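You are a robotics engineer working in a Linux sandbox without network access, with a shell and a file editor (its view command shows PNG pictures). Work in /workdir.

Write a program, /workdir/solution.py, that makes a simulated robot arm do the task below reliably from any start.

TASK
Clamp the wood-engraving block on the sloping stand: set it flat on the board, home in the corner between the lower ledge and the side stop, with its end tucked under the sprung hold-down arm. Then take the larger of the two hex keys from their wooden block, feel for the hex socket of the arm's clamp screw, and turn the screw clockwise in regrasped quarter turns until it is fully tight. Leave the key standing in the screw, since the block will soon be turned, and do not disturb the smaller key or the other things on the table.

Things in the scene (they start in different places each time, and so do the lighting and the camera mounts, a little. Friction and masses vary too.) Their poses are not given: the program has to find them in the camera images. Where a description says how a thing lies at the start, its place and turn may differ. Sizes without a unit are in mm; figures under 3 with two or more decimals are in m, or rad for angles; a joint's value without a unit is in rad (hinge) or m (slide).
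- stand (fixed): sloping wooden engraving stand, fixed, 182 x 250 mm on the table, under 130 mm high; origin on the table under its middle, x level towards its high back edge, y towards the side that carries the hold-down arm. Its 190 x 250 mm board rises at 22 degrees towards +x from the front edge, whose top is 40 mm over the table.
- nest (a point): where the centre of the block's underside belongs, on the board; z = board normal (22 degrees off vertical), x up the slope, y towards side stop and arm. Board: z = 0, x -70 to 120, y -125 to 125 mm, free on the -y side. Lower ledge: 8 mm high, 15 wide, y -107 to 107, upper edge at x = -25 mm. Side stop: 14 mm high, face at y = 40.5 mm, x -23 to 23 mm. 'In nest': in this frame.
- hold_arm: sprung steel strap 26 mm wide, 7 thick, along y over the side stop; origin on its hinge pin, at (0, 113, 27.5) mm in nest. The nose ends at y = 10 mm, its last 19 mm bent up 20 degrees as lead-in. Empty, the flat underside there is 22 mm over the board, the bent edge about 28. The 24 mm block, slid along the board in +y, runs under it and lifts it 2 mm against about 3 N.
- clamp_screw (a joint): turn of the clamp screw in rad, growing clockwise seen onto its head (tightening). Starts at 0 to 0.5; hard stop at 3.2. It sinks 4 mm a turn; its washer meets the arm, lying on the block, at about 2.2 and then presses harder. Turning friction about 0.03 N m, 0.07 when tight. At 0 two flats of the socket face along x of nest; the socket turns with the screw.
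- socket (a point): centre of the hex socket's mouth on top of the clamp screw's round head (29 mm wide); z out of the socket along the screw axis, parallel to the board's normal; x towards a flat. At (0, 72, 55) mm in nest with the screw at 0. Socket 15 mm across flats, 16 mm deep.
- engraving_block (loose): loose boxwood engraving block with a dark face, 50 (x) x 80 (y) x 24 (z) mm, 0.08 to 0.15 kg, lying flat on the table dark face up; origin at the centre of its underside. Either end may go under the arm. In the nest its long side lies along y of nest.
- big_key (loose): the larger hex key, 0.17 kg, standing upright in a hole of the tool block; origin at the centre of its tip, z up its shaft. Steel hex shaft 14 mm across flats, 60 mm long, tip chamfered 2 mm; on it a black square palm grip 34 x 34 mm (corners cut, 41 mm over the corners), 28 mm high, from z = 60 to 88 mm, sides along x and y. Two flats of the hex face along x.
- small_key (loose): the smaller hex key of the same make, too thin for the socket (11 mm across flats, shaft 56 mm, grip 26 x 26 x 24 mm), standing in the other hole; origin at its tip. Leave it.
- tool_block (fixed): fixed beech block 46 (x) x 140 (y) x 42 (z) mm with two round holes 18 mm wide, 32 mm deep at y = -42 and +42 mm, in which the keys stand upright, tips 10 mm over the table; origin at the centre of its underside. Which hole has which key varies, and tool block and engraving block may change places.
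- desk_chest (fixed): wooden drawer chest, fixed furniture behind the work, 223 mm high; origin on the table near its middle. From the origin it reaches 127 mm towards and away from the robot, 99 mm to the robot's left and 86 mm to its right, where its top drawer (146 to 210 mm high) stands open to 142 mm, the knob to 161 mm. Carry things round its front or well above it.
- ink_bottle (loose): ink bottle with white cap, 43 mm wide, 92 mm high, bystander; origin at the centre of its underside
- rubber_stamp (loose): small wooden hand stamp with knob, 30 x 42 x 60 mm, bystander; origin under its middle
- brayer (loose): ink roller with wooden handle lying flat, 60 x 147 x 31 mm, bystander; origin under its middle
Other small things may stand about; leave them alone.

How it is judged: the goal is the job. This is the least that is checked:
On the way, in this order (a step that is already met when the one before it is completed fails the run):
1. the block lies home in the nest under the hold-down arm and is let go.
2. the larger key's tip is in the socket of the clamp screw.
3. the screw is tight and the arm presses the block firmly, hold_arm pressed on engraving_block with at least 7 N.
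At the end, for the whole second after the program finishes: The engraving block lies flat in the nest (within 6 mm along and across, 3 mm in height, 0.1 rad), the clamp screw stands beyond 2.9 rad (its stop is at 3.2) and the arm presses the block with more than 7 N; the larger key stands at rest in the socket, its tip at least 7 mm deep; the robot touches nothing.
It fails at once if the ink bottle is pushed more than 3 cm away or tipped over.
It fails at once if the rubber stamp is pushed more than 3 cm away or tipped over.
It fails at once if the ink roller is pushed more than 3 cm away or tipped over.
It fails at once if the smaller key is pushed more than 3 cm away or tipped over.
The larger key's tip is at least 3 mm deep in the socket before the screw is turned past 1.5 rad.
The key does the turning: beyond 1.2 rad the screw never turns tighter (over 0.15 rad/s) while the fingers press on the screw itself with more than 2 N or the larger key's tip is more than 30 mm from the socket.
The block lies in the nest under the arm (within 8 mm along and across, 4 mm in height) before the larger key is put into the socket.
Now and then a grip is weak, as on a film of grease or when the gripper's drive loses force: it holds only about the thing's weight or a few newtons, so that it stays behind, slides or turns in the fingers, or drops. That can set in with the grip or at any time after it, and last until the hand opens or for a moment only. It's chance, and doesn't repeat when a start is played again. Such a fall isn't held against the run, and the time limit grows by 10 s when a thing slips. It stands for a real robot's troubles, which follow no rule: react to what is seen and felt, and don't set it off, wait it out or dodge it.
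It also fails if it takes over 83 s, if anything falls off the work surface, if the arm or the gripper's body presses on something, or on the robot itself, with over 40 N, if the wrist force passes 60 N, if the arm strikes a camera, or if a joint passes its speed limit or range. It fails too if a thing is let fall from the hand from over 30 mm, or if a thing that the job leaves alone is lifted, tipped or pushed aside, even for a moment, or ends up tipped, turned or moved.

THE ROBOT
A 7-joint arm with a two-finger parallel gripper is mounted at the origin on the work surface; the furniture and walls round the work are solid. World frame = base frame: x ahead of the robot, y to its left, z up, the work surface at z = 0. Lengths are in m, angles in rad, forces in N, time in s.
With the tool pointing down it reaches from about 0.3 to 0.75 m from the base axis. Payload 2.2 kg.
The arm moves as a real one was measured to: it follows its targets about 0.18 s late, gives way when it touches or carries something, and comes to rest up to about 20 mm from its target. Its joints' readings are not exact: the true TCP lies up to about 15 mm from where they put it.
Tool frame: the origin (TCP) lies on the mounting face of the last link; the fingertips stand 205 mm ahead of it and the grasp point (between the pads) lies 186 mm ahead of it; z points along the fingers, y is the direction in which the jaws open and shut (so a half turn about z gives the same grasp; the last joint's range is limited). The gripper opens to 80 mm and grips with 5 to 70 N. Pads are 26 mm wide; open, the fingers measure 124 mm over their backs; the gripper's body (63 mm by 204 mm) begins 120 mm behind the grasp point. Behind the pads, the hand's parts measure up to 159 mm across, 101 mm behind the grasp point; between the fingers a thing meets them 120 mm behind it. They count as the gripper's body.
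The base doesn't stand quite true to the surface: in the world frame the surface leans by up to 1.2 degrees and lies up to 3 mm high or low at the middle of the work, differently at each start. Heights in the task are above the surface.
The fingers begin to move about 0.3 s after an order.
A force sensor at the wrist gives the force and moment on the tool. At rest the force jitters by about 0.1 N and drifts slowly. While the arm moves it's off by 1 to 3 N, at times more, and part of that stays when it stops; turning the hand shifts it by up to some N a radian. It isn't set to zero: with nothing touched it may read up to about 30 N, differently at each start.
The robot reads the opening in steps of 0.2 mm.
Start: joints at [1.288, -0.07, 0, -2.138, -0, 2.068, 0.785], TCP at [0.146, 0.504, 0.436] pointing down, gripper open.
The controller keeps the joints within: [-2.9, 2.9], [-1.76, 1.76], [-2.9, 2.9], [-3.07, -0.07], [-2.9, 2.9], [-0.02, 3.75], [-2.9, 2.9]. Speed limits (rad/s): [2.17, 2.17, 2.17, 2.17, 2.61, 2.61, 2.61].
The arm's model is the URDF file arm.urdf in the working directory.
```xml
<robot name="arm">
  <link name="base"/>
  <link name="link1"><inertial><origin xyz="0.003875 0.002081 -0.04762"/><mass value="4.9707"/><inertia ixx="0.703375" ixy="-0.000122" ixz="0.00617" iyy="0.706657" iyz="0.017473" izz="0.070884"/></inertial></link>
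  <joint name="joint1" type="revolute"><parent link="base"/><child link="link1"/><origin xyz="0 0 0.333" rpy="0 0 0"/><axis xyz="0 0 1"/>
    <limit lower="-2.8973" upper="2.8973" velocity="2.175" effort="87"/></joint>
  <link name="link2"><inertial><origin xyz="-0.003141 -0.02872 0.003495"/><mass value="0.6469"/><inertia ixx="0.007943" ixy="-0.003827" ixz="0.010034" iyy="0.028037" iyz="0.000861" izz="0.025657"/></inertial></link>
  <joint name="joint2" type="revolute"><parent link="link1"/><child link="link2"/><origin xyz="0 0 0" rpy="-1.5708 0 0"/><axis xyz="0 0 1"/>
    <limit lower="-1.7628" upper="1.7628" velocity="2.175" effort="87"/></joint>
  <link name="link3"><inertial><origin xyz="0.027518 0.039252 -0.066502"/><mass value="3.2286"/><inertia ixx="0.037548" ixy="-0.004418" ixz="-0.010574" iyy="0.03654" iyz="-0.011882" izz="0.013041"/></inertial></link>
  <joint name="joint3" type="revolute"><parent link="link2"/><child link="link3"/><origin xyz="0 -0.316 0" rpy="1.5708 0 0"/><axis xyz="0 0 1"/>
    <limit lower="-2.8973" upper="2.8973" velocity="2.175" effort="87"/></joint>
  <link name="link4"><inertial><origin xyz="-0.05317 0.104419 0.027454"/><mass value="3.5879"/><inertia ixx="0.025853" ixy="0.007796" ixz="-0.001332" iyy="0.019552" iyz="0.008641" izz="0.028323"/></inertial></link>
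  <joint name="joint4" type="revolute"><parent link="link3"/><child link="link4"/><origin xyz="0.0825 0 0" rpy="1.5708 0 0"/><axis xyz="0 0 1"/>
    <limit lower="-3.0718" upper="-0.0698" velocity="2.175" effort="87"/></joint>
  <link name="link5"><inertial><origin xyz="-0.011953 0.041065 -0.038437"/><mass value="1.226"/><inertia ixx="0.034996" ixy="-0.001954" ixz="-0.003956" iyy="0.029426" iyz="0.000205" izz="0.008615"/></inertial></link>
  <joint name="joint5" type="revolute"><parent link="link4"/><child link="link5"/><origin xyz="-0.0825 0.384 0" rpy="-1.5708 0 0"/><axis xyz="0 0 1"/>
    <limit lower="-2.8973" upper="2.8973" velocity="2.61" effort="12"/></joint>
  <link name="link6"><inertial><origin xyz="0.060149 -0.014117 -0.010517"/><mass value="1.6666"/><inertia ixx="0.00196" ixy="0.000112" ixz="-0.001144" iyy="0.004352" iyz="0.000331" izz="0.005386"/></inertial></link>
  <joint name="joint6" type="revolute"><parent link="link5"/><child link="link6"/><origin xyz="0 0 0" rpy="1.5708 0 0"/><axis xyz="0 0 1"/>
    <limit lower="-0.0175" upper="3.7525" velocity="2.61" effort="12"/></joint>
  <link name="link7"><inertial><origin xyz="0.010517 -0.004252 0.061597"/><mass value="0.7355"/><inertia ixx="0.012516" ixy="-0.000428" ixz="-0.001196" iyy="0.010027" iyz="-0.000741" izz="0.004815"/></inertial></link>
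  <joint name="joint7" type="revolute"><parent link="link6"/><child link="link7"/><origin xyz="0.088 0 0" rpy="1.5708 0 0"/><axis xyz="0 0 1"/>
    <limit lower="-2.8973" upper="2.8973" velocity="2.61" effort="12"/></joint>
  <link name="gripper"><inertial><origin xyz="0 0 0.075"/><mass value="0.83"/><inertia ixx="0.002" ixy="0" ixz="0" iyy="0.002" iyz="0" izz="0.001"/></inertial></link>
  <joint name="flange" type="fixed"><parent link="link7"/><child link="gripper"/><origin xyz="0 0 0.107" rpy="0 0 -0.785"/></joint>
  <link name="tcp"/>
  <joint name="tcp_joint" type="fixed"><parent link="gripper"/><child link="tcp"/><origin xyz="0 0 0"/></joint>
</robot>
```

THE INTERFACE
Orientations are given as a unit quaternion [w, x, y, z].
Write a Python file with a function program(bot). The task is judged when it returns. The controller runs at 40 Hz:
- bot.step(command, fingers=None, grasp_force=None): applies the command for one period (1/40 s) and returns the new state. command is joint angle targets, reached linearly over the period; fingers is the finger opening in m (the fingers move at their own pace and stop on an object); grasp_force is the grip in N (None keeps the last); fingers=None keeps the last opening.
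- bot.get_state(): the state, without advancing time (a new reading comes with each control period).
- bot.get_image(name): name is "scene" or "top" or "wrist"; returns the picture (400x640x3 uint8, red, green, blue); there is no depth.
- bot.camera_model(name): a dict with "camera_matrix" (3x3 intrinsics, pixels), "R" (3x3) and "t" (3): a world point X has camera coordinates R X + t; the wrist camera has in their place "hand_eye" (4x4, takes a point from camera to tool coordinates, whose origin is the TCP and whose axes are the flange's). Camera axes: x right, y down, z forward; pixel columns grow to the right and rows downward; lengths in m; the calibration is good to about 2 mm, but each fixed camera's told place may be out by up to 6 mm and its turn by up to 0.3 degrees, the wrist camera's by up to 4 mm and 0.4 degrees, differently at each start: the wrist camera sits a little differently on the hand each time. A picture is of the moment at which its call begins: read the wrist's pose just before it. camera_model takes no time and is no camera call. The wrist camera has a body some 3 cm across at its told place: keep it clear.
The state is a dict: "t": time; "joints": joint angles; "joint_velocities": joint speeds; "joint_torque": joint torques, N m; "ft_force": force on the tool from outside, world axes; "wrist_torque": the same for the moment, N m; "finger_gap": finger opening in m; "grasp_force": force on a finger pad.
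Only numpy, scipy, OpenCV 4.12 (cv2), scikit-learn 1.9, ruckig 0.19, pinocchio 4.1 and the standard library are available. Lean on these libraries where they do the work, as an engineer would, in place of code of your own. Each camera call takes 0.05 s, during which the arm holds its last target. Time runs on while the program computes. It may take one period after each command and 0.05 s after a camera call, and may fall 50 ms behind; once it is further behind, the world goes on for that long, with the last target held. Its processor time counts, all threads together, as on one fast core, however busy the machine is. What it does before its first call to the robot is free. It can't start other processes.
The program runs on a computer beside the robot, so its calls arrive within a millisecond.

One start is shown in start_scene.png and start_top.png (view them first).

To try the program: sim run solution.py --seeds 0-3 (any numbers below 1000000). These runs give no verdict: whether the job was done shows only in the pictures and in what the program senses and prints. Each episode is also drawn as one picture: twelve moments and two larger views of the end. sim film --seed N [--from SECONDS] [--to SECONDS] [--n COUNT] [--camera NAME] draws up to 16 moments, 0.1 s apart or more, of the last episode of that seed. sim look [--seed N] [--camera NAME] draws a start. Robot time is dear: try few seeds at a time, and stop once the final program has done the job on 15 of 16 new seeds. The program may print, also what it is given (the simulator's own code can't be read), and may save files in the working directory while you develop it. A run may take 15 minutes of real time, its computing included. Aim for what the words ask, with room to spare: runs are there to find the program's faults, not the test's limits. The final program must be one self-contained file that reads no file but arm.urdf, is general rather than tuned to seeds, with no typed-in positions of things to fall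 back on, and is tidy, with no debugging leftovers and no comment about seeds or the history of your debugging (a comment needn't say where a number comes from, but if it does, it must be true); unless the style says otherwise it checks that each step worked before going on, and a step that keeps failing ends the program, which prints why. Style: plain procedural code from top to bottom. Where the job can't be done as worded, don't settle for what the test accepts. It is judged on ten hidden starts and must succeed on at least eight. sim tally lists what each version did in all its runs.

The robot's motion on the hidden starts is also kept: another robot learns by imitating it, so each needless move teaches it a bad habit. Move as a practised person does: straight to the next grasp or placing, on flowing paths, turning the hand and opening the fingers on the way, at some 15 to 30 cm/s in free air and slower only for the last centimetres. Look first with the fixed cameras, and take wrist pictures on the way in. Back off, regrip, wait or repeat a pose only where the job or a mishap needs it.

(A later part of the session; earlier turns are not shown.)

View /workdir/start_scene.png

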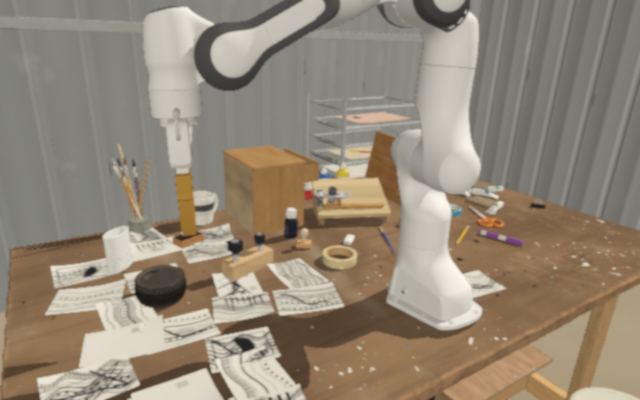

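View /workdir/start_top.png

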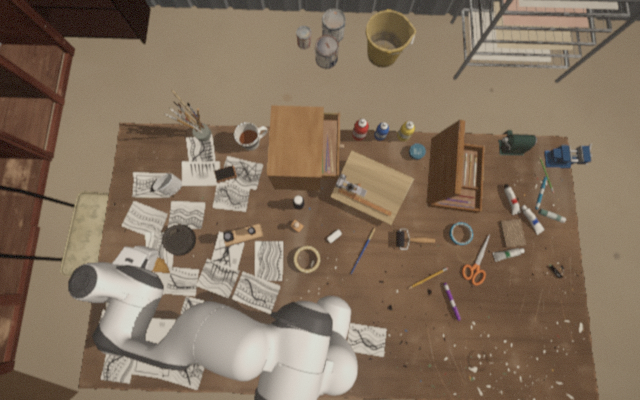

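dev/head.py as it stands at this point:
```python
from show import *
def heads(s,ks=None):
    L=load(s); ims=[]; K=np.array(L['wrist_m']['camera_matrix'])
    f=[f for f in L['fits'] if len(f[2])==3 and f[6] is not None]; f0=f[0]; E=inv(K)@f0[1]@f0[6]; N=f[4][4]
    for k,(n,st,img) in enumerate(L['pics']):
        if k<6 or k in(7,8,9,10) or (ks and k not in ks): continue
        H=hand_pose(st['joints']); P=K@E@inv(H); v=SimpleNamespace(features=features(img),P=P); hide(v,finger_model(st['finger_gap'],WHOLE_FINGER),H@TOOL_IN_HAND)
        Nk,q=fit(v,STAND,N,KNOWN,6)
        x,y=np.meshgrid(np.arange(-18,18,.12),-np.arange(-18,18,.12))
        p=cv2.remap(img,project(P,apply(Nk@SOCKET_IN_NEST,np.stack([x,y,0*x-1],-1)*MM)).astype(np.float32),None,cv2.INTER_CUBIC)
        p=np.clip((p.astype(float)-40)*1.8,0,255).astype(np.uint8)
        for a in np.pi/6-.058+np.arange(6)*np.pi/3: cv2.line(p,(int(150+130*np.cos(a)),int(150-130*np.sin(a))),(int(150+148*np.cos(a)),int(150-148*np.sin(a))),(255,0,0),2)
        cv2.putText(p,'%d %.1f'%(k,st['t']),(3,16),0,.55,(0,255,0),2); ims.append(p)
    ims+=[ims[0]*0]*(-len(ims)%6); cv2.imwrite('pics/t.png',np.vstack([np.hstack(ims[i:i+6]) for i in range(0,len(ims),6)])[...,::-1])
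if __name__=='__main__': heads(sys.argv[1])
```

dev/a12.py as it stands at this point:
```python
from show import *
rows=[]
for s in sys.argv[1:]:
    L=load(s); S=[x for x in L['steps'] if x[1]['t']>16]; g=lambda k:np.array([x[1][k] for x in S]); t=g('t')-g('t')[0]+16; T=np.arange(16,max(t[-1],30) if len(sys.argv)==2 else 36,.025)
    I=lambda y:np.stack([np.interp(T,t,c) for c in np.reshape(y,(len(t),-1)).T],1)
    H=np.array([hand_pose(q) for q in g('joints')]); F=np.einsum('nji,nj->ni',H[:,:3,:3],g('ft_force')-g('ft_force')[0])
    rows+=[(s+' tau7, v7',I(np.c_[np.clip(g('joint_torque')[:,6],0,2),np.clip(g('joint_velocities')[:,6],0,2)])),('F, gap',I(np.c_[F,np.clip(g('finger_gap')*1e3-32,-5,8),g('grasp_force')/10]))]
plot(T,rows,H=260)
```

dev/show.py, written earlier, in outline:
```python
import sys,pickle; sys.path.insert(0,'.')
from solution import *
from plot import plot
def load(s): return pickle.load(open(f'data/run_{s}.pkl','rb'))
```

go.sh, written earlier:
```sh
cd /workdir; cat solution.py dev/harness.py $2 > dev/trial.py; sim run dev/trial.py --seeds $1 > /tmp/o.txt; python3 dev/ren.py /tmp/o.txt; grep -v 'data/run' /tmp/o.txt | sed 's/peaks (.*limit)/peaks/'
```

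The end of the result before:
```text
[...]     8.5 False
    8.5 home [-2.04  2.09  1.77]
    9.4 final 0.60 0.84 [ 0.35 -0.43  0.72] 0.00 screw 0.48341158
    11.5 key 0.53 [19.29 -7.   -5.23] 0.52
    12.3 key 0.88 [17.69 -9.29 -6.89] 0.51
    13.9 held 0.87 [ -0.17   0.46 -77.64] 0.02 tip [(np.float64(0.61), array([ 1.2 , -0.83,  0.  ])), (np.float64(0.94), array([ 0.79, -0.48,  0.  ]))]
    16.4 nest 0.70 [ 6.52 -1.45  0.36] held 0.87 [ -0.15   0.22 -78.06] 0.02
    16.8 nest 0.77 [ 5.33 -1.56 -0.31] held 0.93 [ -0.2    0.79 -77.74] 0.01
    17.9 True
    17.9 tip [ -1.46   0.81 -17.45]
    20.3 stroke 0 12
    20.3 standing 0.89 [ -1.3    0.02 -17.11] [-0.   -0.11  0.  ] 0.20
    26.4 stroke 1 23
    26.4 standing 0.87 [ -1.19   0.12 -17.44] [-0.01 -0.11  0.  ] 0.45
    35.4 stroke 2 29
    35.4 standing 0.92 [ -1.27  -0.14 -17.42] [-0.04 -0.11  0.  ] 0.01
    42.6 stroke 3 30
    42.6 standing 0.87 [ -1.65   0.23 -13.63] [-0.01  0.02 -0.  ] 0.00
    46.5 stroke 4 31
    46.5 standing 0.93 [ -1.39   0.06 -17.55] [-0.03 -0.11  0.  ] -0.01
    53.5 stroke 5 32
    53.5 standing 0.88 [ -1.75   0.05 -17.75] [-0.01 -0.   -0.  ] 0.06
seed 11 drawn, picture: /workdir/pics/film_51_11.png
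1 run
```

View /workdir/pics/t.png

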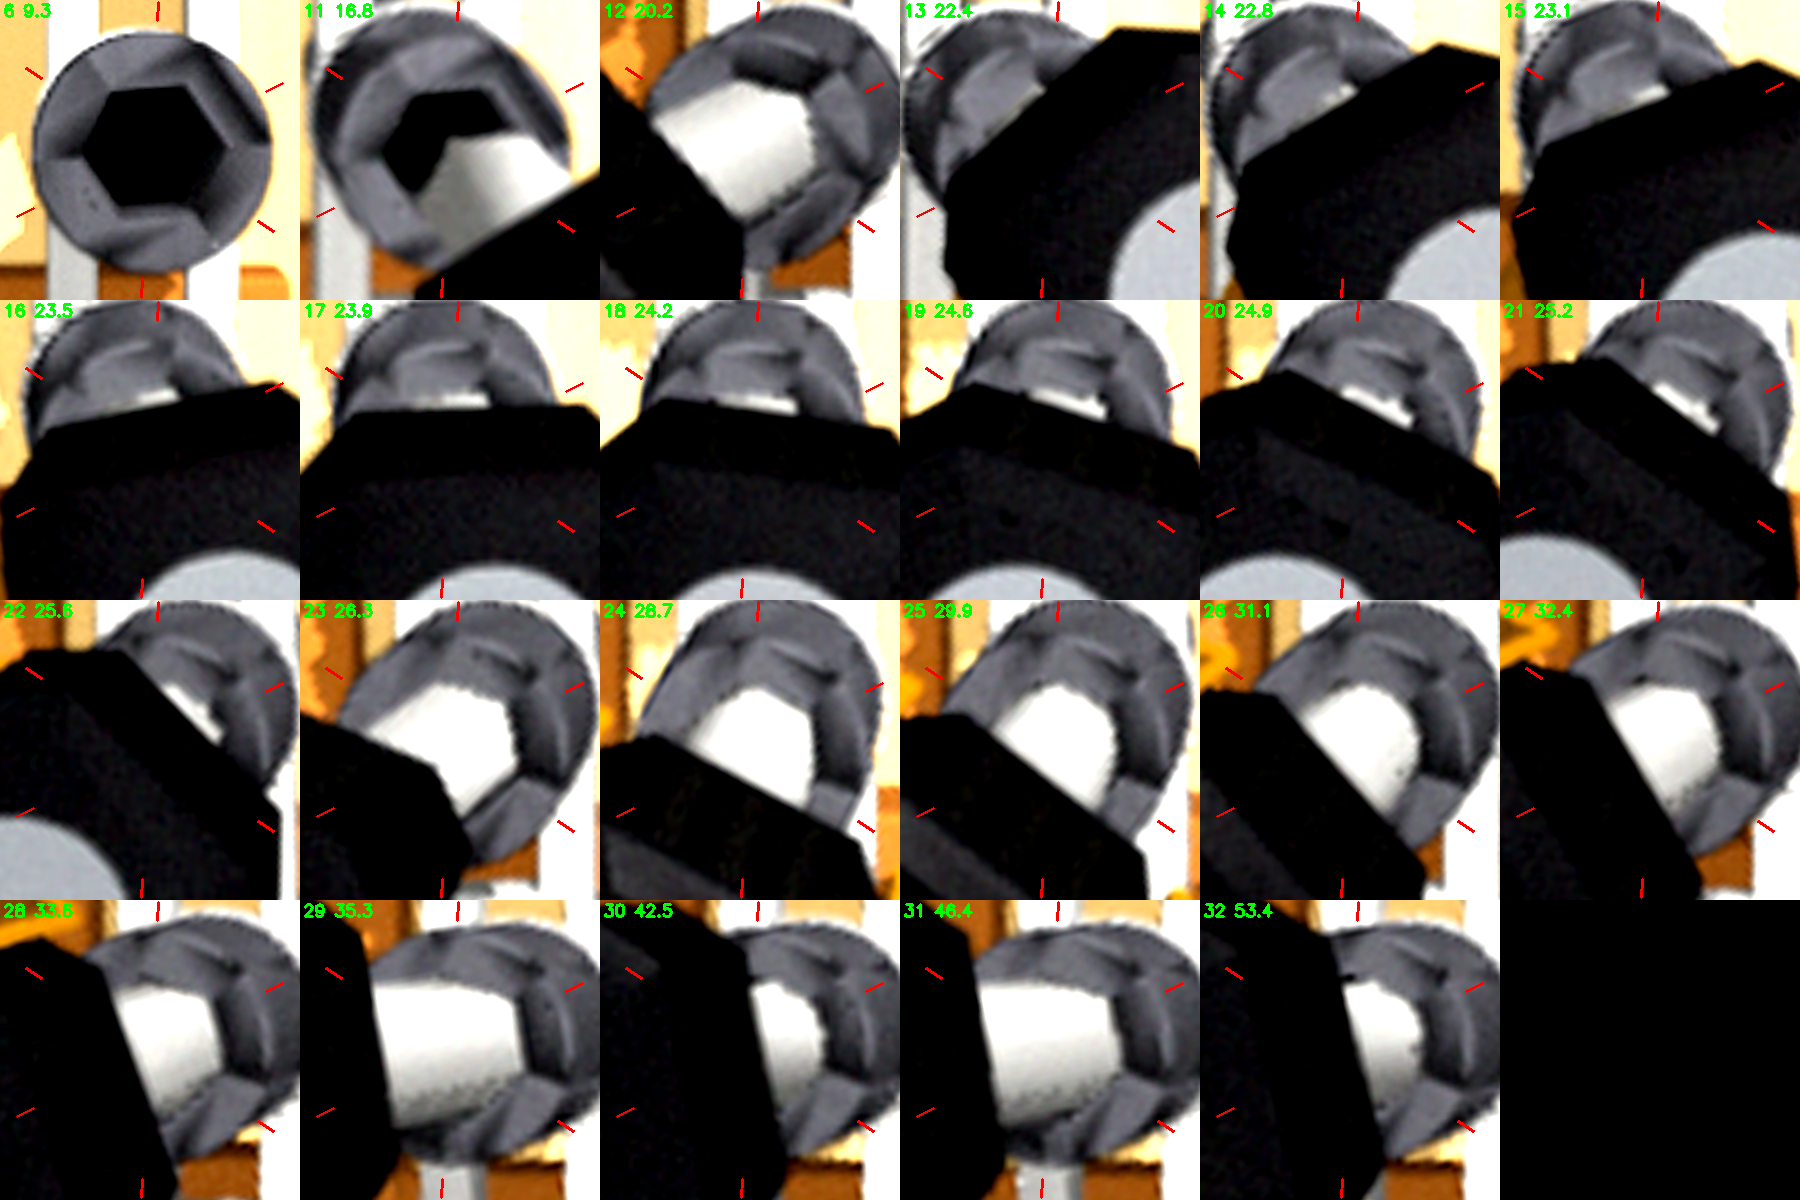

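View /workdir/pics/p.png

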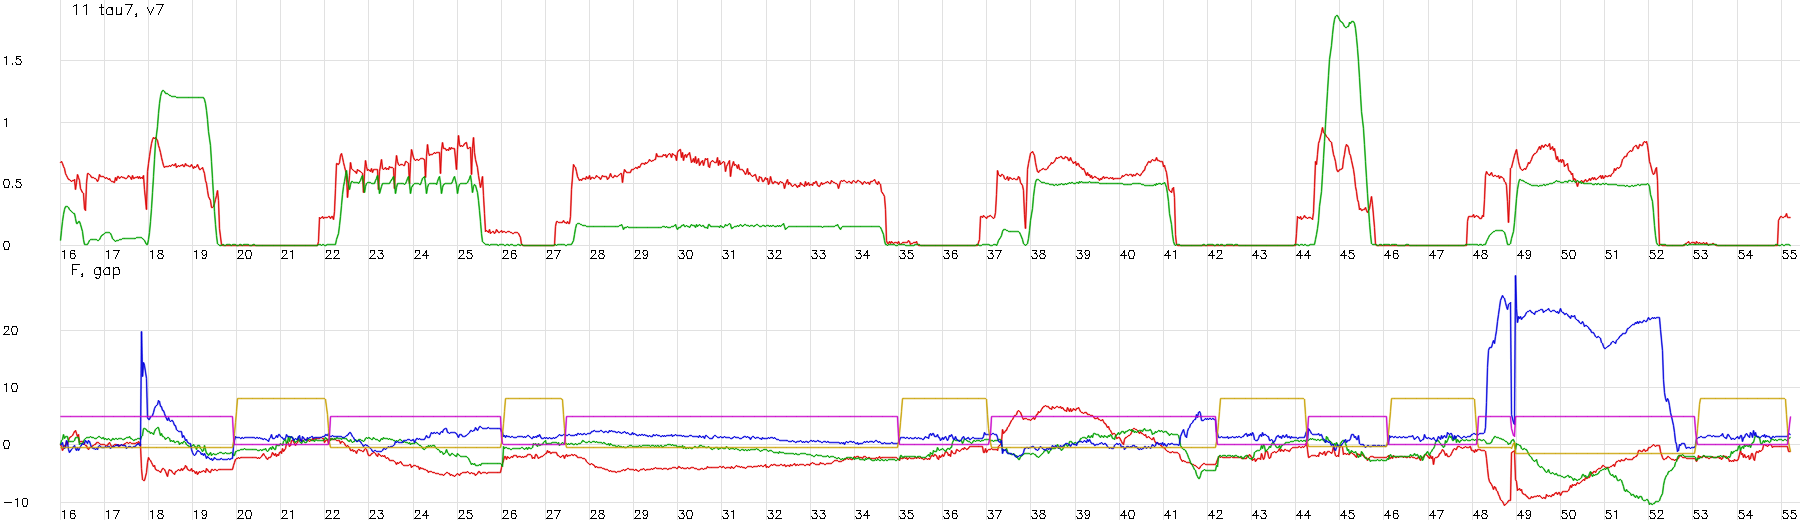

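```bash
cd /workdir; cat > dev/x2.py <<'E'
_tt=turned_towards
def turned_towards(T,w,s): return _tt(T,-0.35 if s==np.pi/3 else w,s)
def tighten(arm,things):
    start=measured(arm); halt(arm,start); socket=things.nest@SOCKET_IN_NEST
    plan=(0,.11,.11,.15,.19,0)
    for stroke,lean in enumerate(plan):
        aim(arm,start@spin(-QUARTER),.05,turning=.6 if stroke else 1.2); n=0
        while arm.remaining>0: tick(arm)
        let_go(arm,58*MM); view=look(arm); print('stroke',stroke,lean,len(_L['pics'])-1)
        key,seen=fit_key(view,socket@shift(z=-17)@pose(rotvec=(0,-.1,0))@spin(heading(inv(socket)@view.hand)),(.002,.002,.004,.1,.1,.3),18)
        print('standing',seen,offset(socket,key),pin.log3((inv(socket)@key@spin(-heading(inv(socket)@key)))[:3,:3]),heading(inv(view.hand)@key))
        arm.stiff=True
        start=turned_towards(key,-.3,QUARTER)@shift(z=79)
        move(arm,start,.05,early=.3,turning=1.8); close_on(arm,KEY_WIDTH,60); arm.stiff=False
        if stroke+1<len(plan):
            P=socket@shift(z=-9); a=heading(inv(socket)@start)
            start=pose(apply(start,(0,0,-.071))-P[:3,3])@P@pose(rotvec=(0,-plan[stroke+1],0))@spin(a)@shift(z=71); move(arm,start,.05)
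    arm.stiff=True; move(arm,planned(arm)@shift(z=30),.03)
    move(arm,things.nest@shift(0,-10,160),.1); move(arm,things.nest@shift(0,-10,125),.1)
    view=look(arm); nest,seen=fit(view,STAND,things.nest,KNOWN,9); print('final screw',seen,np.pi-socket_angle(view,nest))
E
bash dev/go.sh 11 dev/x2.py | tail -19; python3 dev/head.py 11; python3 dev/a12.py 11
```

View /workdir/pics/t.png

View /workdir/pics/p.png

```text
    16.3 nest 0.66 [ 6.32 -1.33  0.42] held 0.86 [ -0.18   0.88 -77.63] 0.01
    16.8 nest 0.75 [ 5.12 -1.43 -0.28] held 0.94 [ -0.21   0.72 -77.83] 0.01
    17.9 True
    17.9 tip [ -1.95   0.66 -17.63]
    20.3 stroke 0 0 12
    20.3 standing 0.89 [ -1.12  -0.22 -17.34] [-0.01 -0.11  0.  ] 0.20
    26.0 stroke 1 0.11 13
    26.0 standing 0.78 [ -1.26   0.29 -16.7 ] [-0.02 -0.06  0.  ] 0.09
    31.9 stroke 2 0.11 14
    31.9 standing 0.87 [ -2.67   1.4  -17.93] [-0.   -0.11  0.  ] -0.15
    37.7 stroke 3 0.15 15
    37.7 standing 0.87 [ -1.5    1.16 -17.08] [-0.02 -0.13  0.  ] 0.39
    42.9 stroke 4 0.19 16
    42.9 standing 0.88 [ -2.9    1.28 -19.46] [ 0.01 -0.13 -0.  ] 0.50
    49.3 stroke 5 0 17
    49.3 standing 0.91 [ -1.68   0.34 -18.17] [ 0.   -0.02 -0.  ] 0.02
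    54.0 final screw 0.76 3.1317918
seed 11 drawn, picture: /workdir/pics/film_52_11.png
1 run
```

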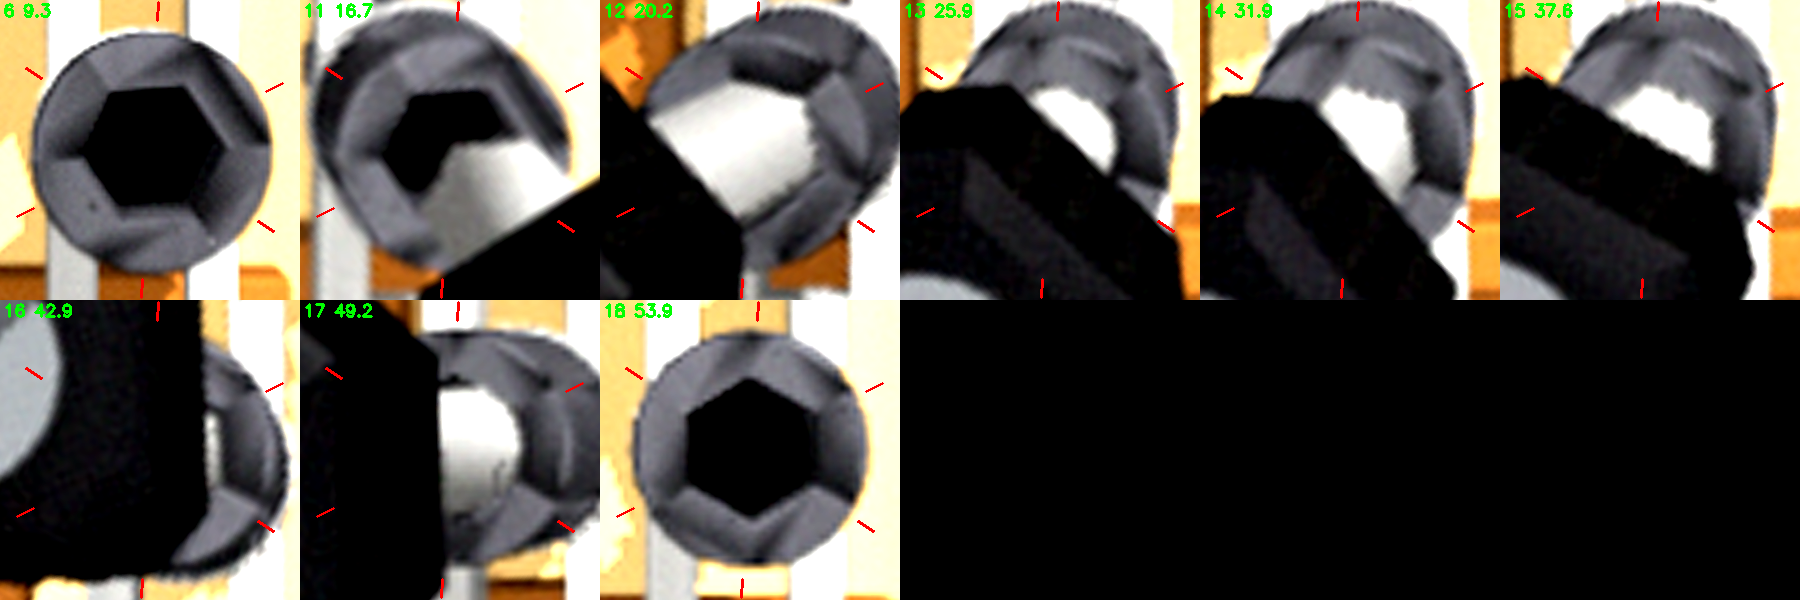

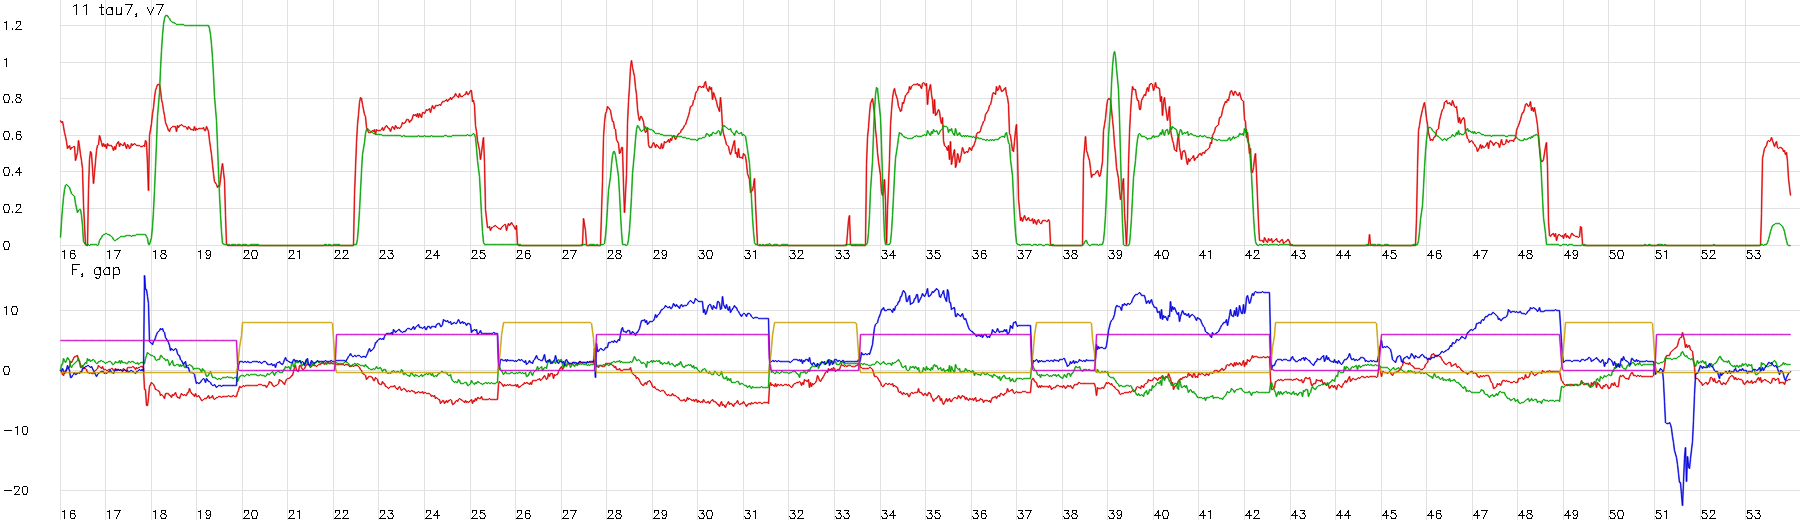

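```bash
cd /workdir; cat > dev/a16.py <<'E'
from show import *
L=load(sys.argv[1]); N=[f for f in L['fits'] if len(f[2])==3][4][4]; So=N@SOCKET_IN_NEST
S=[x[1] for x in L['steps'] if x[1]['t']>17]; g=lambda k:np.array([s[k] for s in S]); t=g('t'); H=np.array([inv(So)@hand_pose(q) for q in g('joints')])
F=(g('ft_force')-g('ft_force')[0])@So[:3,:3]; M=(g('wrist_torque')-g('wrist_torque')[0])@So[:3,:3]
tcp=H[:,:3,3]+H[:,:3,2]*.186; Ms=M+np.cross(tcp-(0,0,-.009),F)
plot(t,[('tau7',np.clip(g('joint_torque')[:,6],.4,1.1)),('lean',H[:,:2,2]),('tip',(H[:,:3,3]-H[:,:3,2]*.079)*1e3),('F',F),('Msocket',Ms),('gap',np.clip(g('finger_gap')*1e3,28,38))],H=240)
E
python3 dev/a16.py 11
```

View /workdir/pics/p.png

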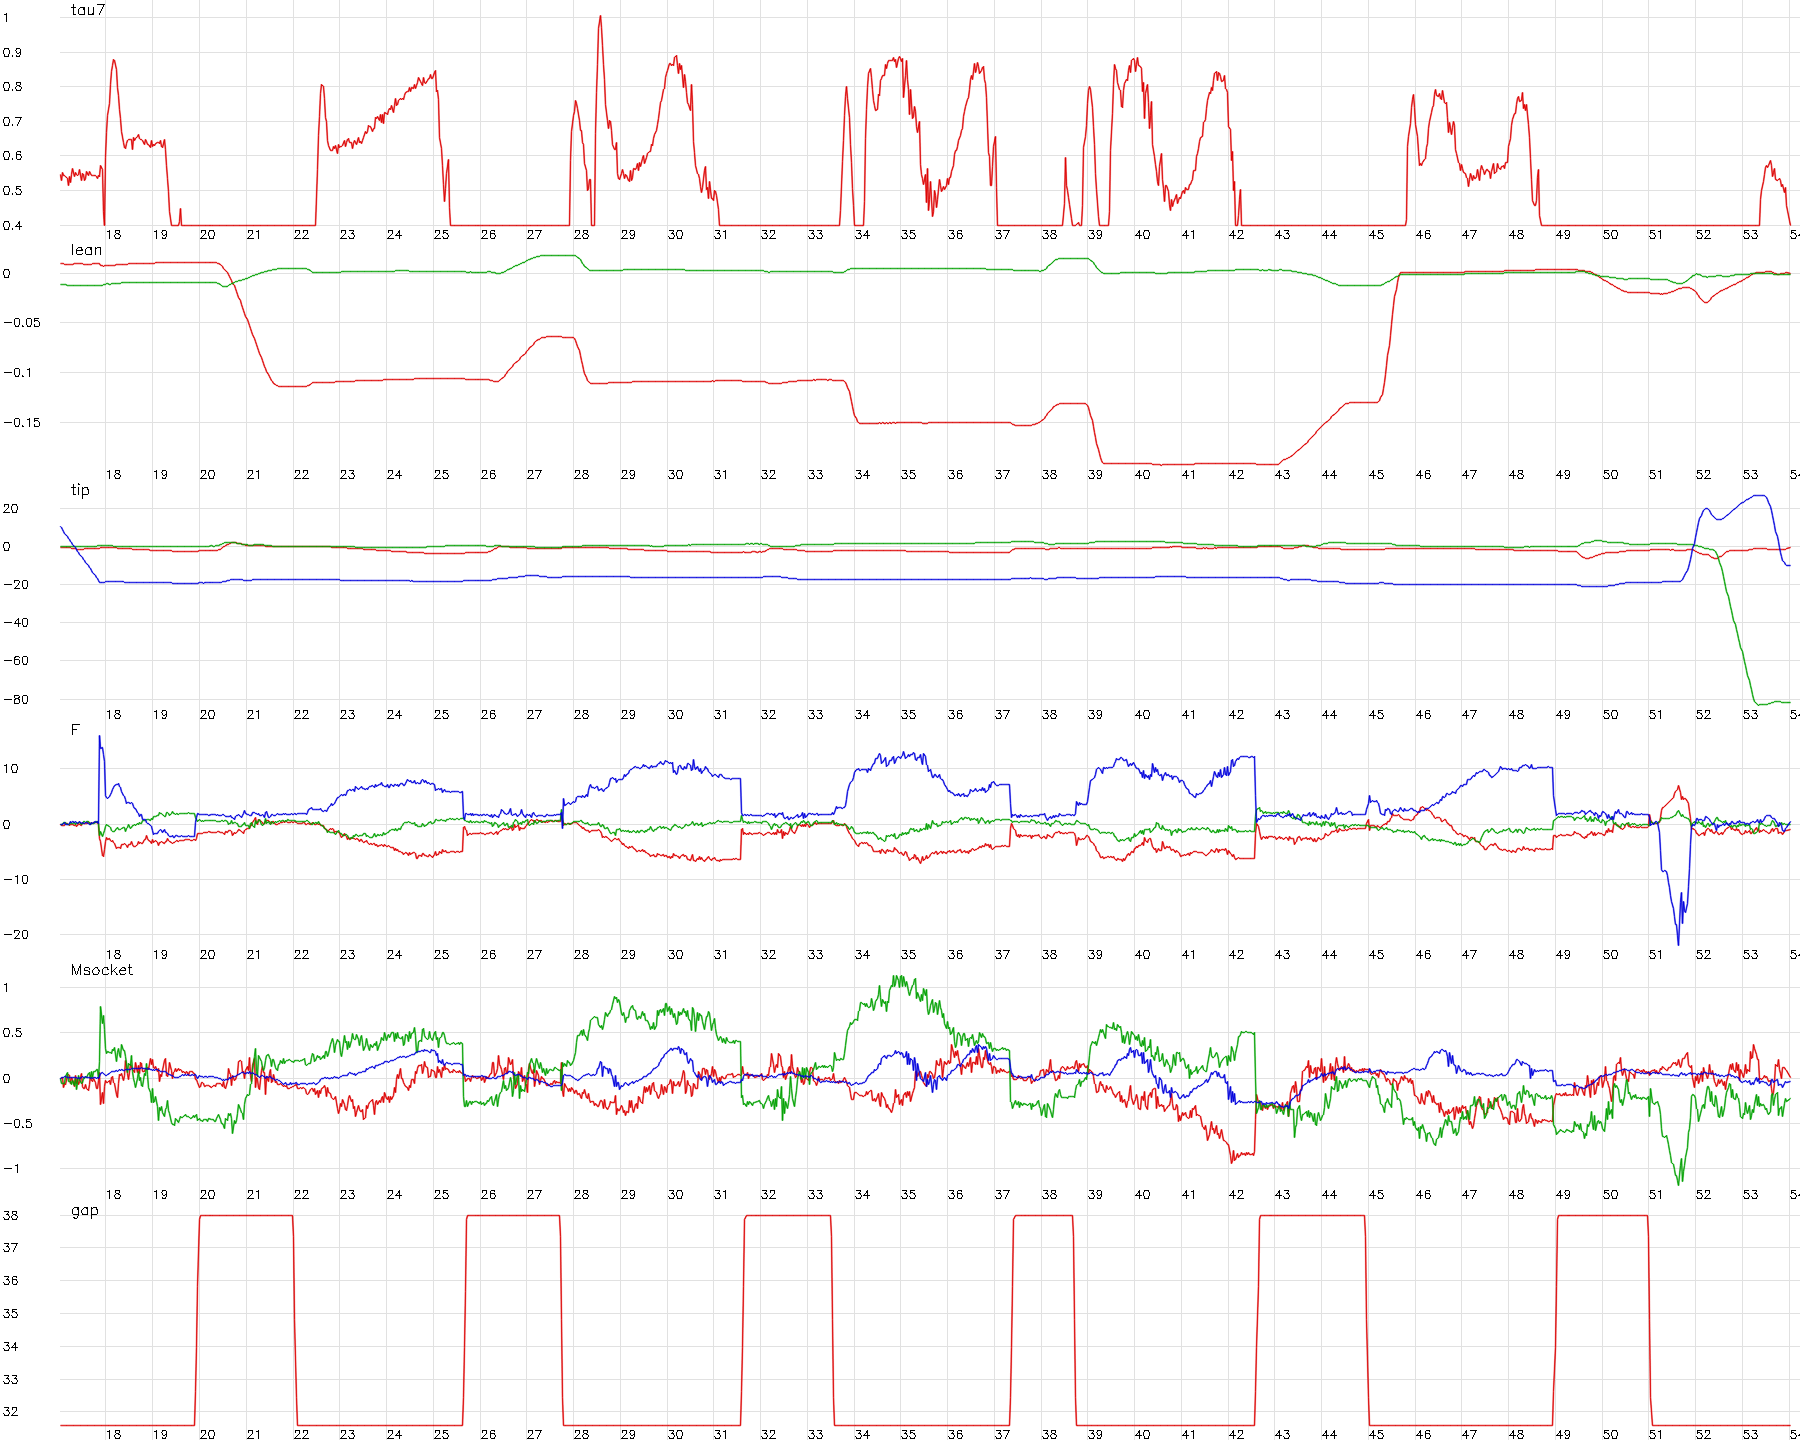

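```bash
cd /workdir; cat > dev/a17.py <<'E'
from show import *
np.set_printoptions(precision=0,suppress=True,linewidth=200,floatmode='fixed',sign=' ')
def clear(C,H,gap):
    d=np.arange(0,70,3); p=np.array([(sx*(gap/2+y),w,z-19) for z in d for y in (0,.25*z,1+.5*z) for w in(-13,-6,0,6,13) for sx in(-1,1)])
    x=apply(inv(C)@H,p*MM)/MM; return norm(np.maximum([-113-x[:,0],-142-x[:,1],x[:,2]-212],0),axis=0).min()+min(0,np.max([-113-x[:,0],-142-x[:,1],x[:,2]-212],0).min())
A=np.arange(60,-100,-10); print(' '*16,A)
for s in range(40):
    d=pickle.load(open(f'data/start_{s}.pkl','rb'))
    class B:
        camera_model=lambda _,n:d[n+'_m']; get_image=lambda _,n:d[n]
    t=survey(B()); P,_,_=top_view(B()); v=SimpleNamespace(features=features(d['top']),P=P); FL=(.02,.02,.001,.001,.001,.1)
    C,q=refine(v,[(grid([-127,127],[-86,99],223),np.array([-1,0,-1],np.float32),12)],t.chest,FL); N,q2=refine(v,STAND,t.nest,FL)
    S=N@SOCKET_IN_NEST@shift(z=-9)
    f=lambda lean,g,gap,az=0:np.array([clear(C,S@spin(az)@pose(rotvec=(0,-lean,0))@spin(np.radians(a)-az)@shift(z=g-8),gap) for a in A])
    o=f(.11,82,50)
    if o.min()<3:
        print(s,'%.2f'%heading(N),offset(t.chest,C),offset(t.nest,N));print('   upright closed',f(0,82,32)); print('   lean open     ',o); print('   lean closed   ',f(.14,82,32))
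E
python3 dev/a17.py
cat > dev/a18.py <<'E'
from show import *
L=load(11); S=[x[1] for x in L['steps'] if x[1]['t']>17]; g=lambda k:np.array([s[k] for s in S]); t=g('t'); v=g('joint_velocities')[:,6]; tau=g('joint_torque')[:,6]; a=np.r_[0,np.diff(v)/np.diff(t)]
rows=[]
for I in (.04,.05,.06):
    l=(tau-.5-.07*v-I*a); rows.append((str(I),np.where(v>.2,np.convolve(l,np.ones(4)/4)[:len(t)],0).clip(-.15,.5)))
plot(t,rows,H=300)
E
python3 dev/a18.py
```

View /workdir/pics/p.png

```text
                 [ 60  50  40  30  20  10   0 -10 -20 -30 -40 -50 -60 -70 -80 -90]
1 -0.14 [ 1. -1. -0.] [-1.  2.  0.]
   upright closed [-3. -0.  3.  9. 15. 21. 24. 21. 18. 15. 11.  8.  4.  1. -2. -2.]
   lean open      [-4. -5. -2.  4. 12. 19. 25. 23. 19. 14. 11.  7.  4.  1. -1. -4.]
   lean closed    [  2.   2.   1.   6.  13.  19.  24.  22.  19.  17.  14.  12.  10.   7.   5.   3.]
4 -0.52 [ 1. -2. -0.] [-1.  3.  0.]
   upright closed [-1. -1.  4. 11. 16. 20. 23. 21. 18. 16. 13. 11.  8.  5.  1. -2.]
   lean open      [-2. -2. -2.  6. 12. 19. 23. 27. 23. 18. 14. 10.  7.  4.  2. -1.]
   lean closed    [  5.   6.   5.   5.  11.  18.  23.  24.  21.  18.  16.  14.  12.  10.   9.   7.]
5 -0.43 [-0. -1. -0.] [-0.  4.  0.]
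   upright closed [-4. -0.  6. 13. 18. 20. 21. 19. 16. 12.  9.  5.  2. -1. -5. -4.]
   lean open      [-6. -6. -0.  7. 14. 18. 23. 21. 16. 12.  8.  5.  2. -1. -4. -6.]
   lean closed    [-0.  0. -0.  6. 13. 18. 22. 19. 17. 14. 12.  9.  7.  4.  2. -0.]
12 -0.48 [-0.  1. -0.] [-0.  3.  0.]
   upright closed [-4.  1.  7. 14. 18. 21. 21. 18. 15. 11.  8.  4.  0. -2. -5. -5.]
   lean open      [-7. -5.  0.  8. 14. 18. 23. 20. 15. 11.  7.  4.  0. -2. -5. -8.]
   lean closed    [-0. -1.  0.  7. 13. 18. 21. 19. 16. 13. 11.  8.  6.  3.  1. -1.]
13 -0.44 [ 1.  2. -0.] [-0.  3.  0.]
   upright closed [-4. -4.  0.  7. 12. 16. 18. 16. 13. 11.  8.  5.  2. -0. -2. -5.]
   lean open      [-6. -5. -5.  2.  8. 14. 18. 23. 18. 14. 10.  5.  2. -1. -2. -4.]
   lean closed    [  1.   1.   1.   1.   7.  14.  18.  19.  16.  13.  11.   9.   7.   5.   4.   2.]
18 -0.51 [ 0.  0. -0.] [ 0.  2.  0.]
   upright closed [  6.  13.  19.  26.  31.  35.  37.  34.  31.  28.  24.  20.  15.  11.   6.   7.]
   lean open      [  3.   4.  12.  21.  27.  33.  37.  35.  31.  27.  23.  19.  15.  11.   8.   4.]
   lean closed    [ 12.  10.  13.  19.  26.  32.  37.  35.  32.  30.  27.  24.  21.  18.  15.  12.]
19 -0.53 [ 0. -1. -0.] [-1.  0.  0.]
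   upright closed [12. 18. 25. 31. 35. 32. 29. 24. 18. 12.  6.  0. -1. -1. -2. -1.]
   lean open      [ 1.  9. 18. 25. 30. 34. 29. 24. 18. 12.  6.  1. -4. -8. -8. -7.]
   lean closed    [ 3.  9. 17. 23. 26. 29. 29. 25. 20. 15. 10.  5.  1. -3. -2. -3.]
21 -0.52 [-1.  1. -0.] [-1.  3.  0.]
   upright closed [ 20.  27.  34.  41.  40.  37.  33.  27.  20.  13.   6.   2.   3.   3.   2.   5.]
   lean open      [10. 18. 27. 34. 39. 38. 33. 27. 20. 13.  6.  0. -5. -6. -5. -7.]
   lean closed    [11. 18. 26. 32. 35. 36. 33. 28. 22. 16. 10.  4. -0. -1. -2. -1.]
23 -0.52 [ 0.  2. -0.] [-0.  4.  0.]
   upright closed [  9.  15.  22.  29.  34.  37.  39.  36.  32.  28.  24.  20.  15.  10.   7.   8.]
   lean open      [  3.   6.  15.  23.  30.  35.  40.  36.  32.  28.  24.  20.  15.  11.   7.   3.]
   lean closed    [ 12.  11.  15.  22.  29.  35.  39.  36.  33.  31.  28.  24.  21.  18.  15.  12.]
28 -0.54 [ 0.  2. -0.] [-2.  1.  0.]
   upright closed [-1.  4. 11. 17. 22. 25. 26. 23. 21. 17. 14. 11.  7.  3. -1.  0.]
   lean open      [-4. -3.  4. 11. 18. 23. 27. 26. 21. 17. 13. 10.  7.  3.  0. -2.]
   lean closed    [  4.   4.   3.  10.  17.  22.  27.  25.  22.  19.  17.  15.  12.  10.   7.   5.]
33 -0.45 [-1. -1. -0.] [-2.  2.  0.]
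   upright closed [-1.  4. 11. 18. 23. 25. 27. 24. 20. 17. 13.  9.  5.  1. -2. -2.]
   lean open      [-3. -2.  4. 12. 19. 23. 28. 25. 20. 16. 12.  9.  5.  1. -1. -4.]
   lean closed    [  3.   2.   4.  11.  18.  22.  27.  24.  22.  19.  16.  13.  11.   8.   5.   3.]
39 -0.42 [-0. -0. -0.] [ 1.  1.  0.]
   upright closed [-1. -2. -1.  5. 11. 16. 19. 19. 16. 13. 11.  9.  6.  3.  1. -2.]
   lean open      [-3. -3. -4.  0.  7. 14. 19. 24. 23. 19. 14. 10.  6.  3.  1. -1.]
   lean closed    [  4.   5.   5.   4.   6.  13.  19.  22.  20.  17.  14.  12.  10.   9.   7.   6.]
```

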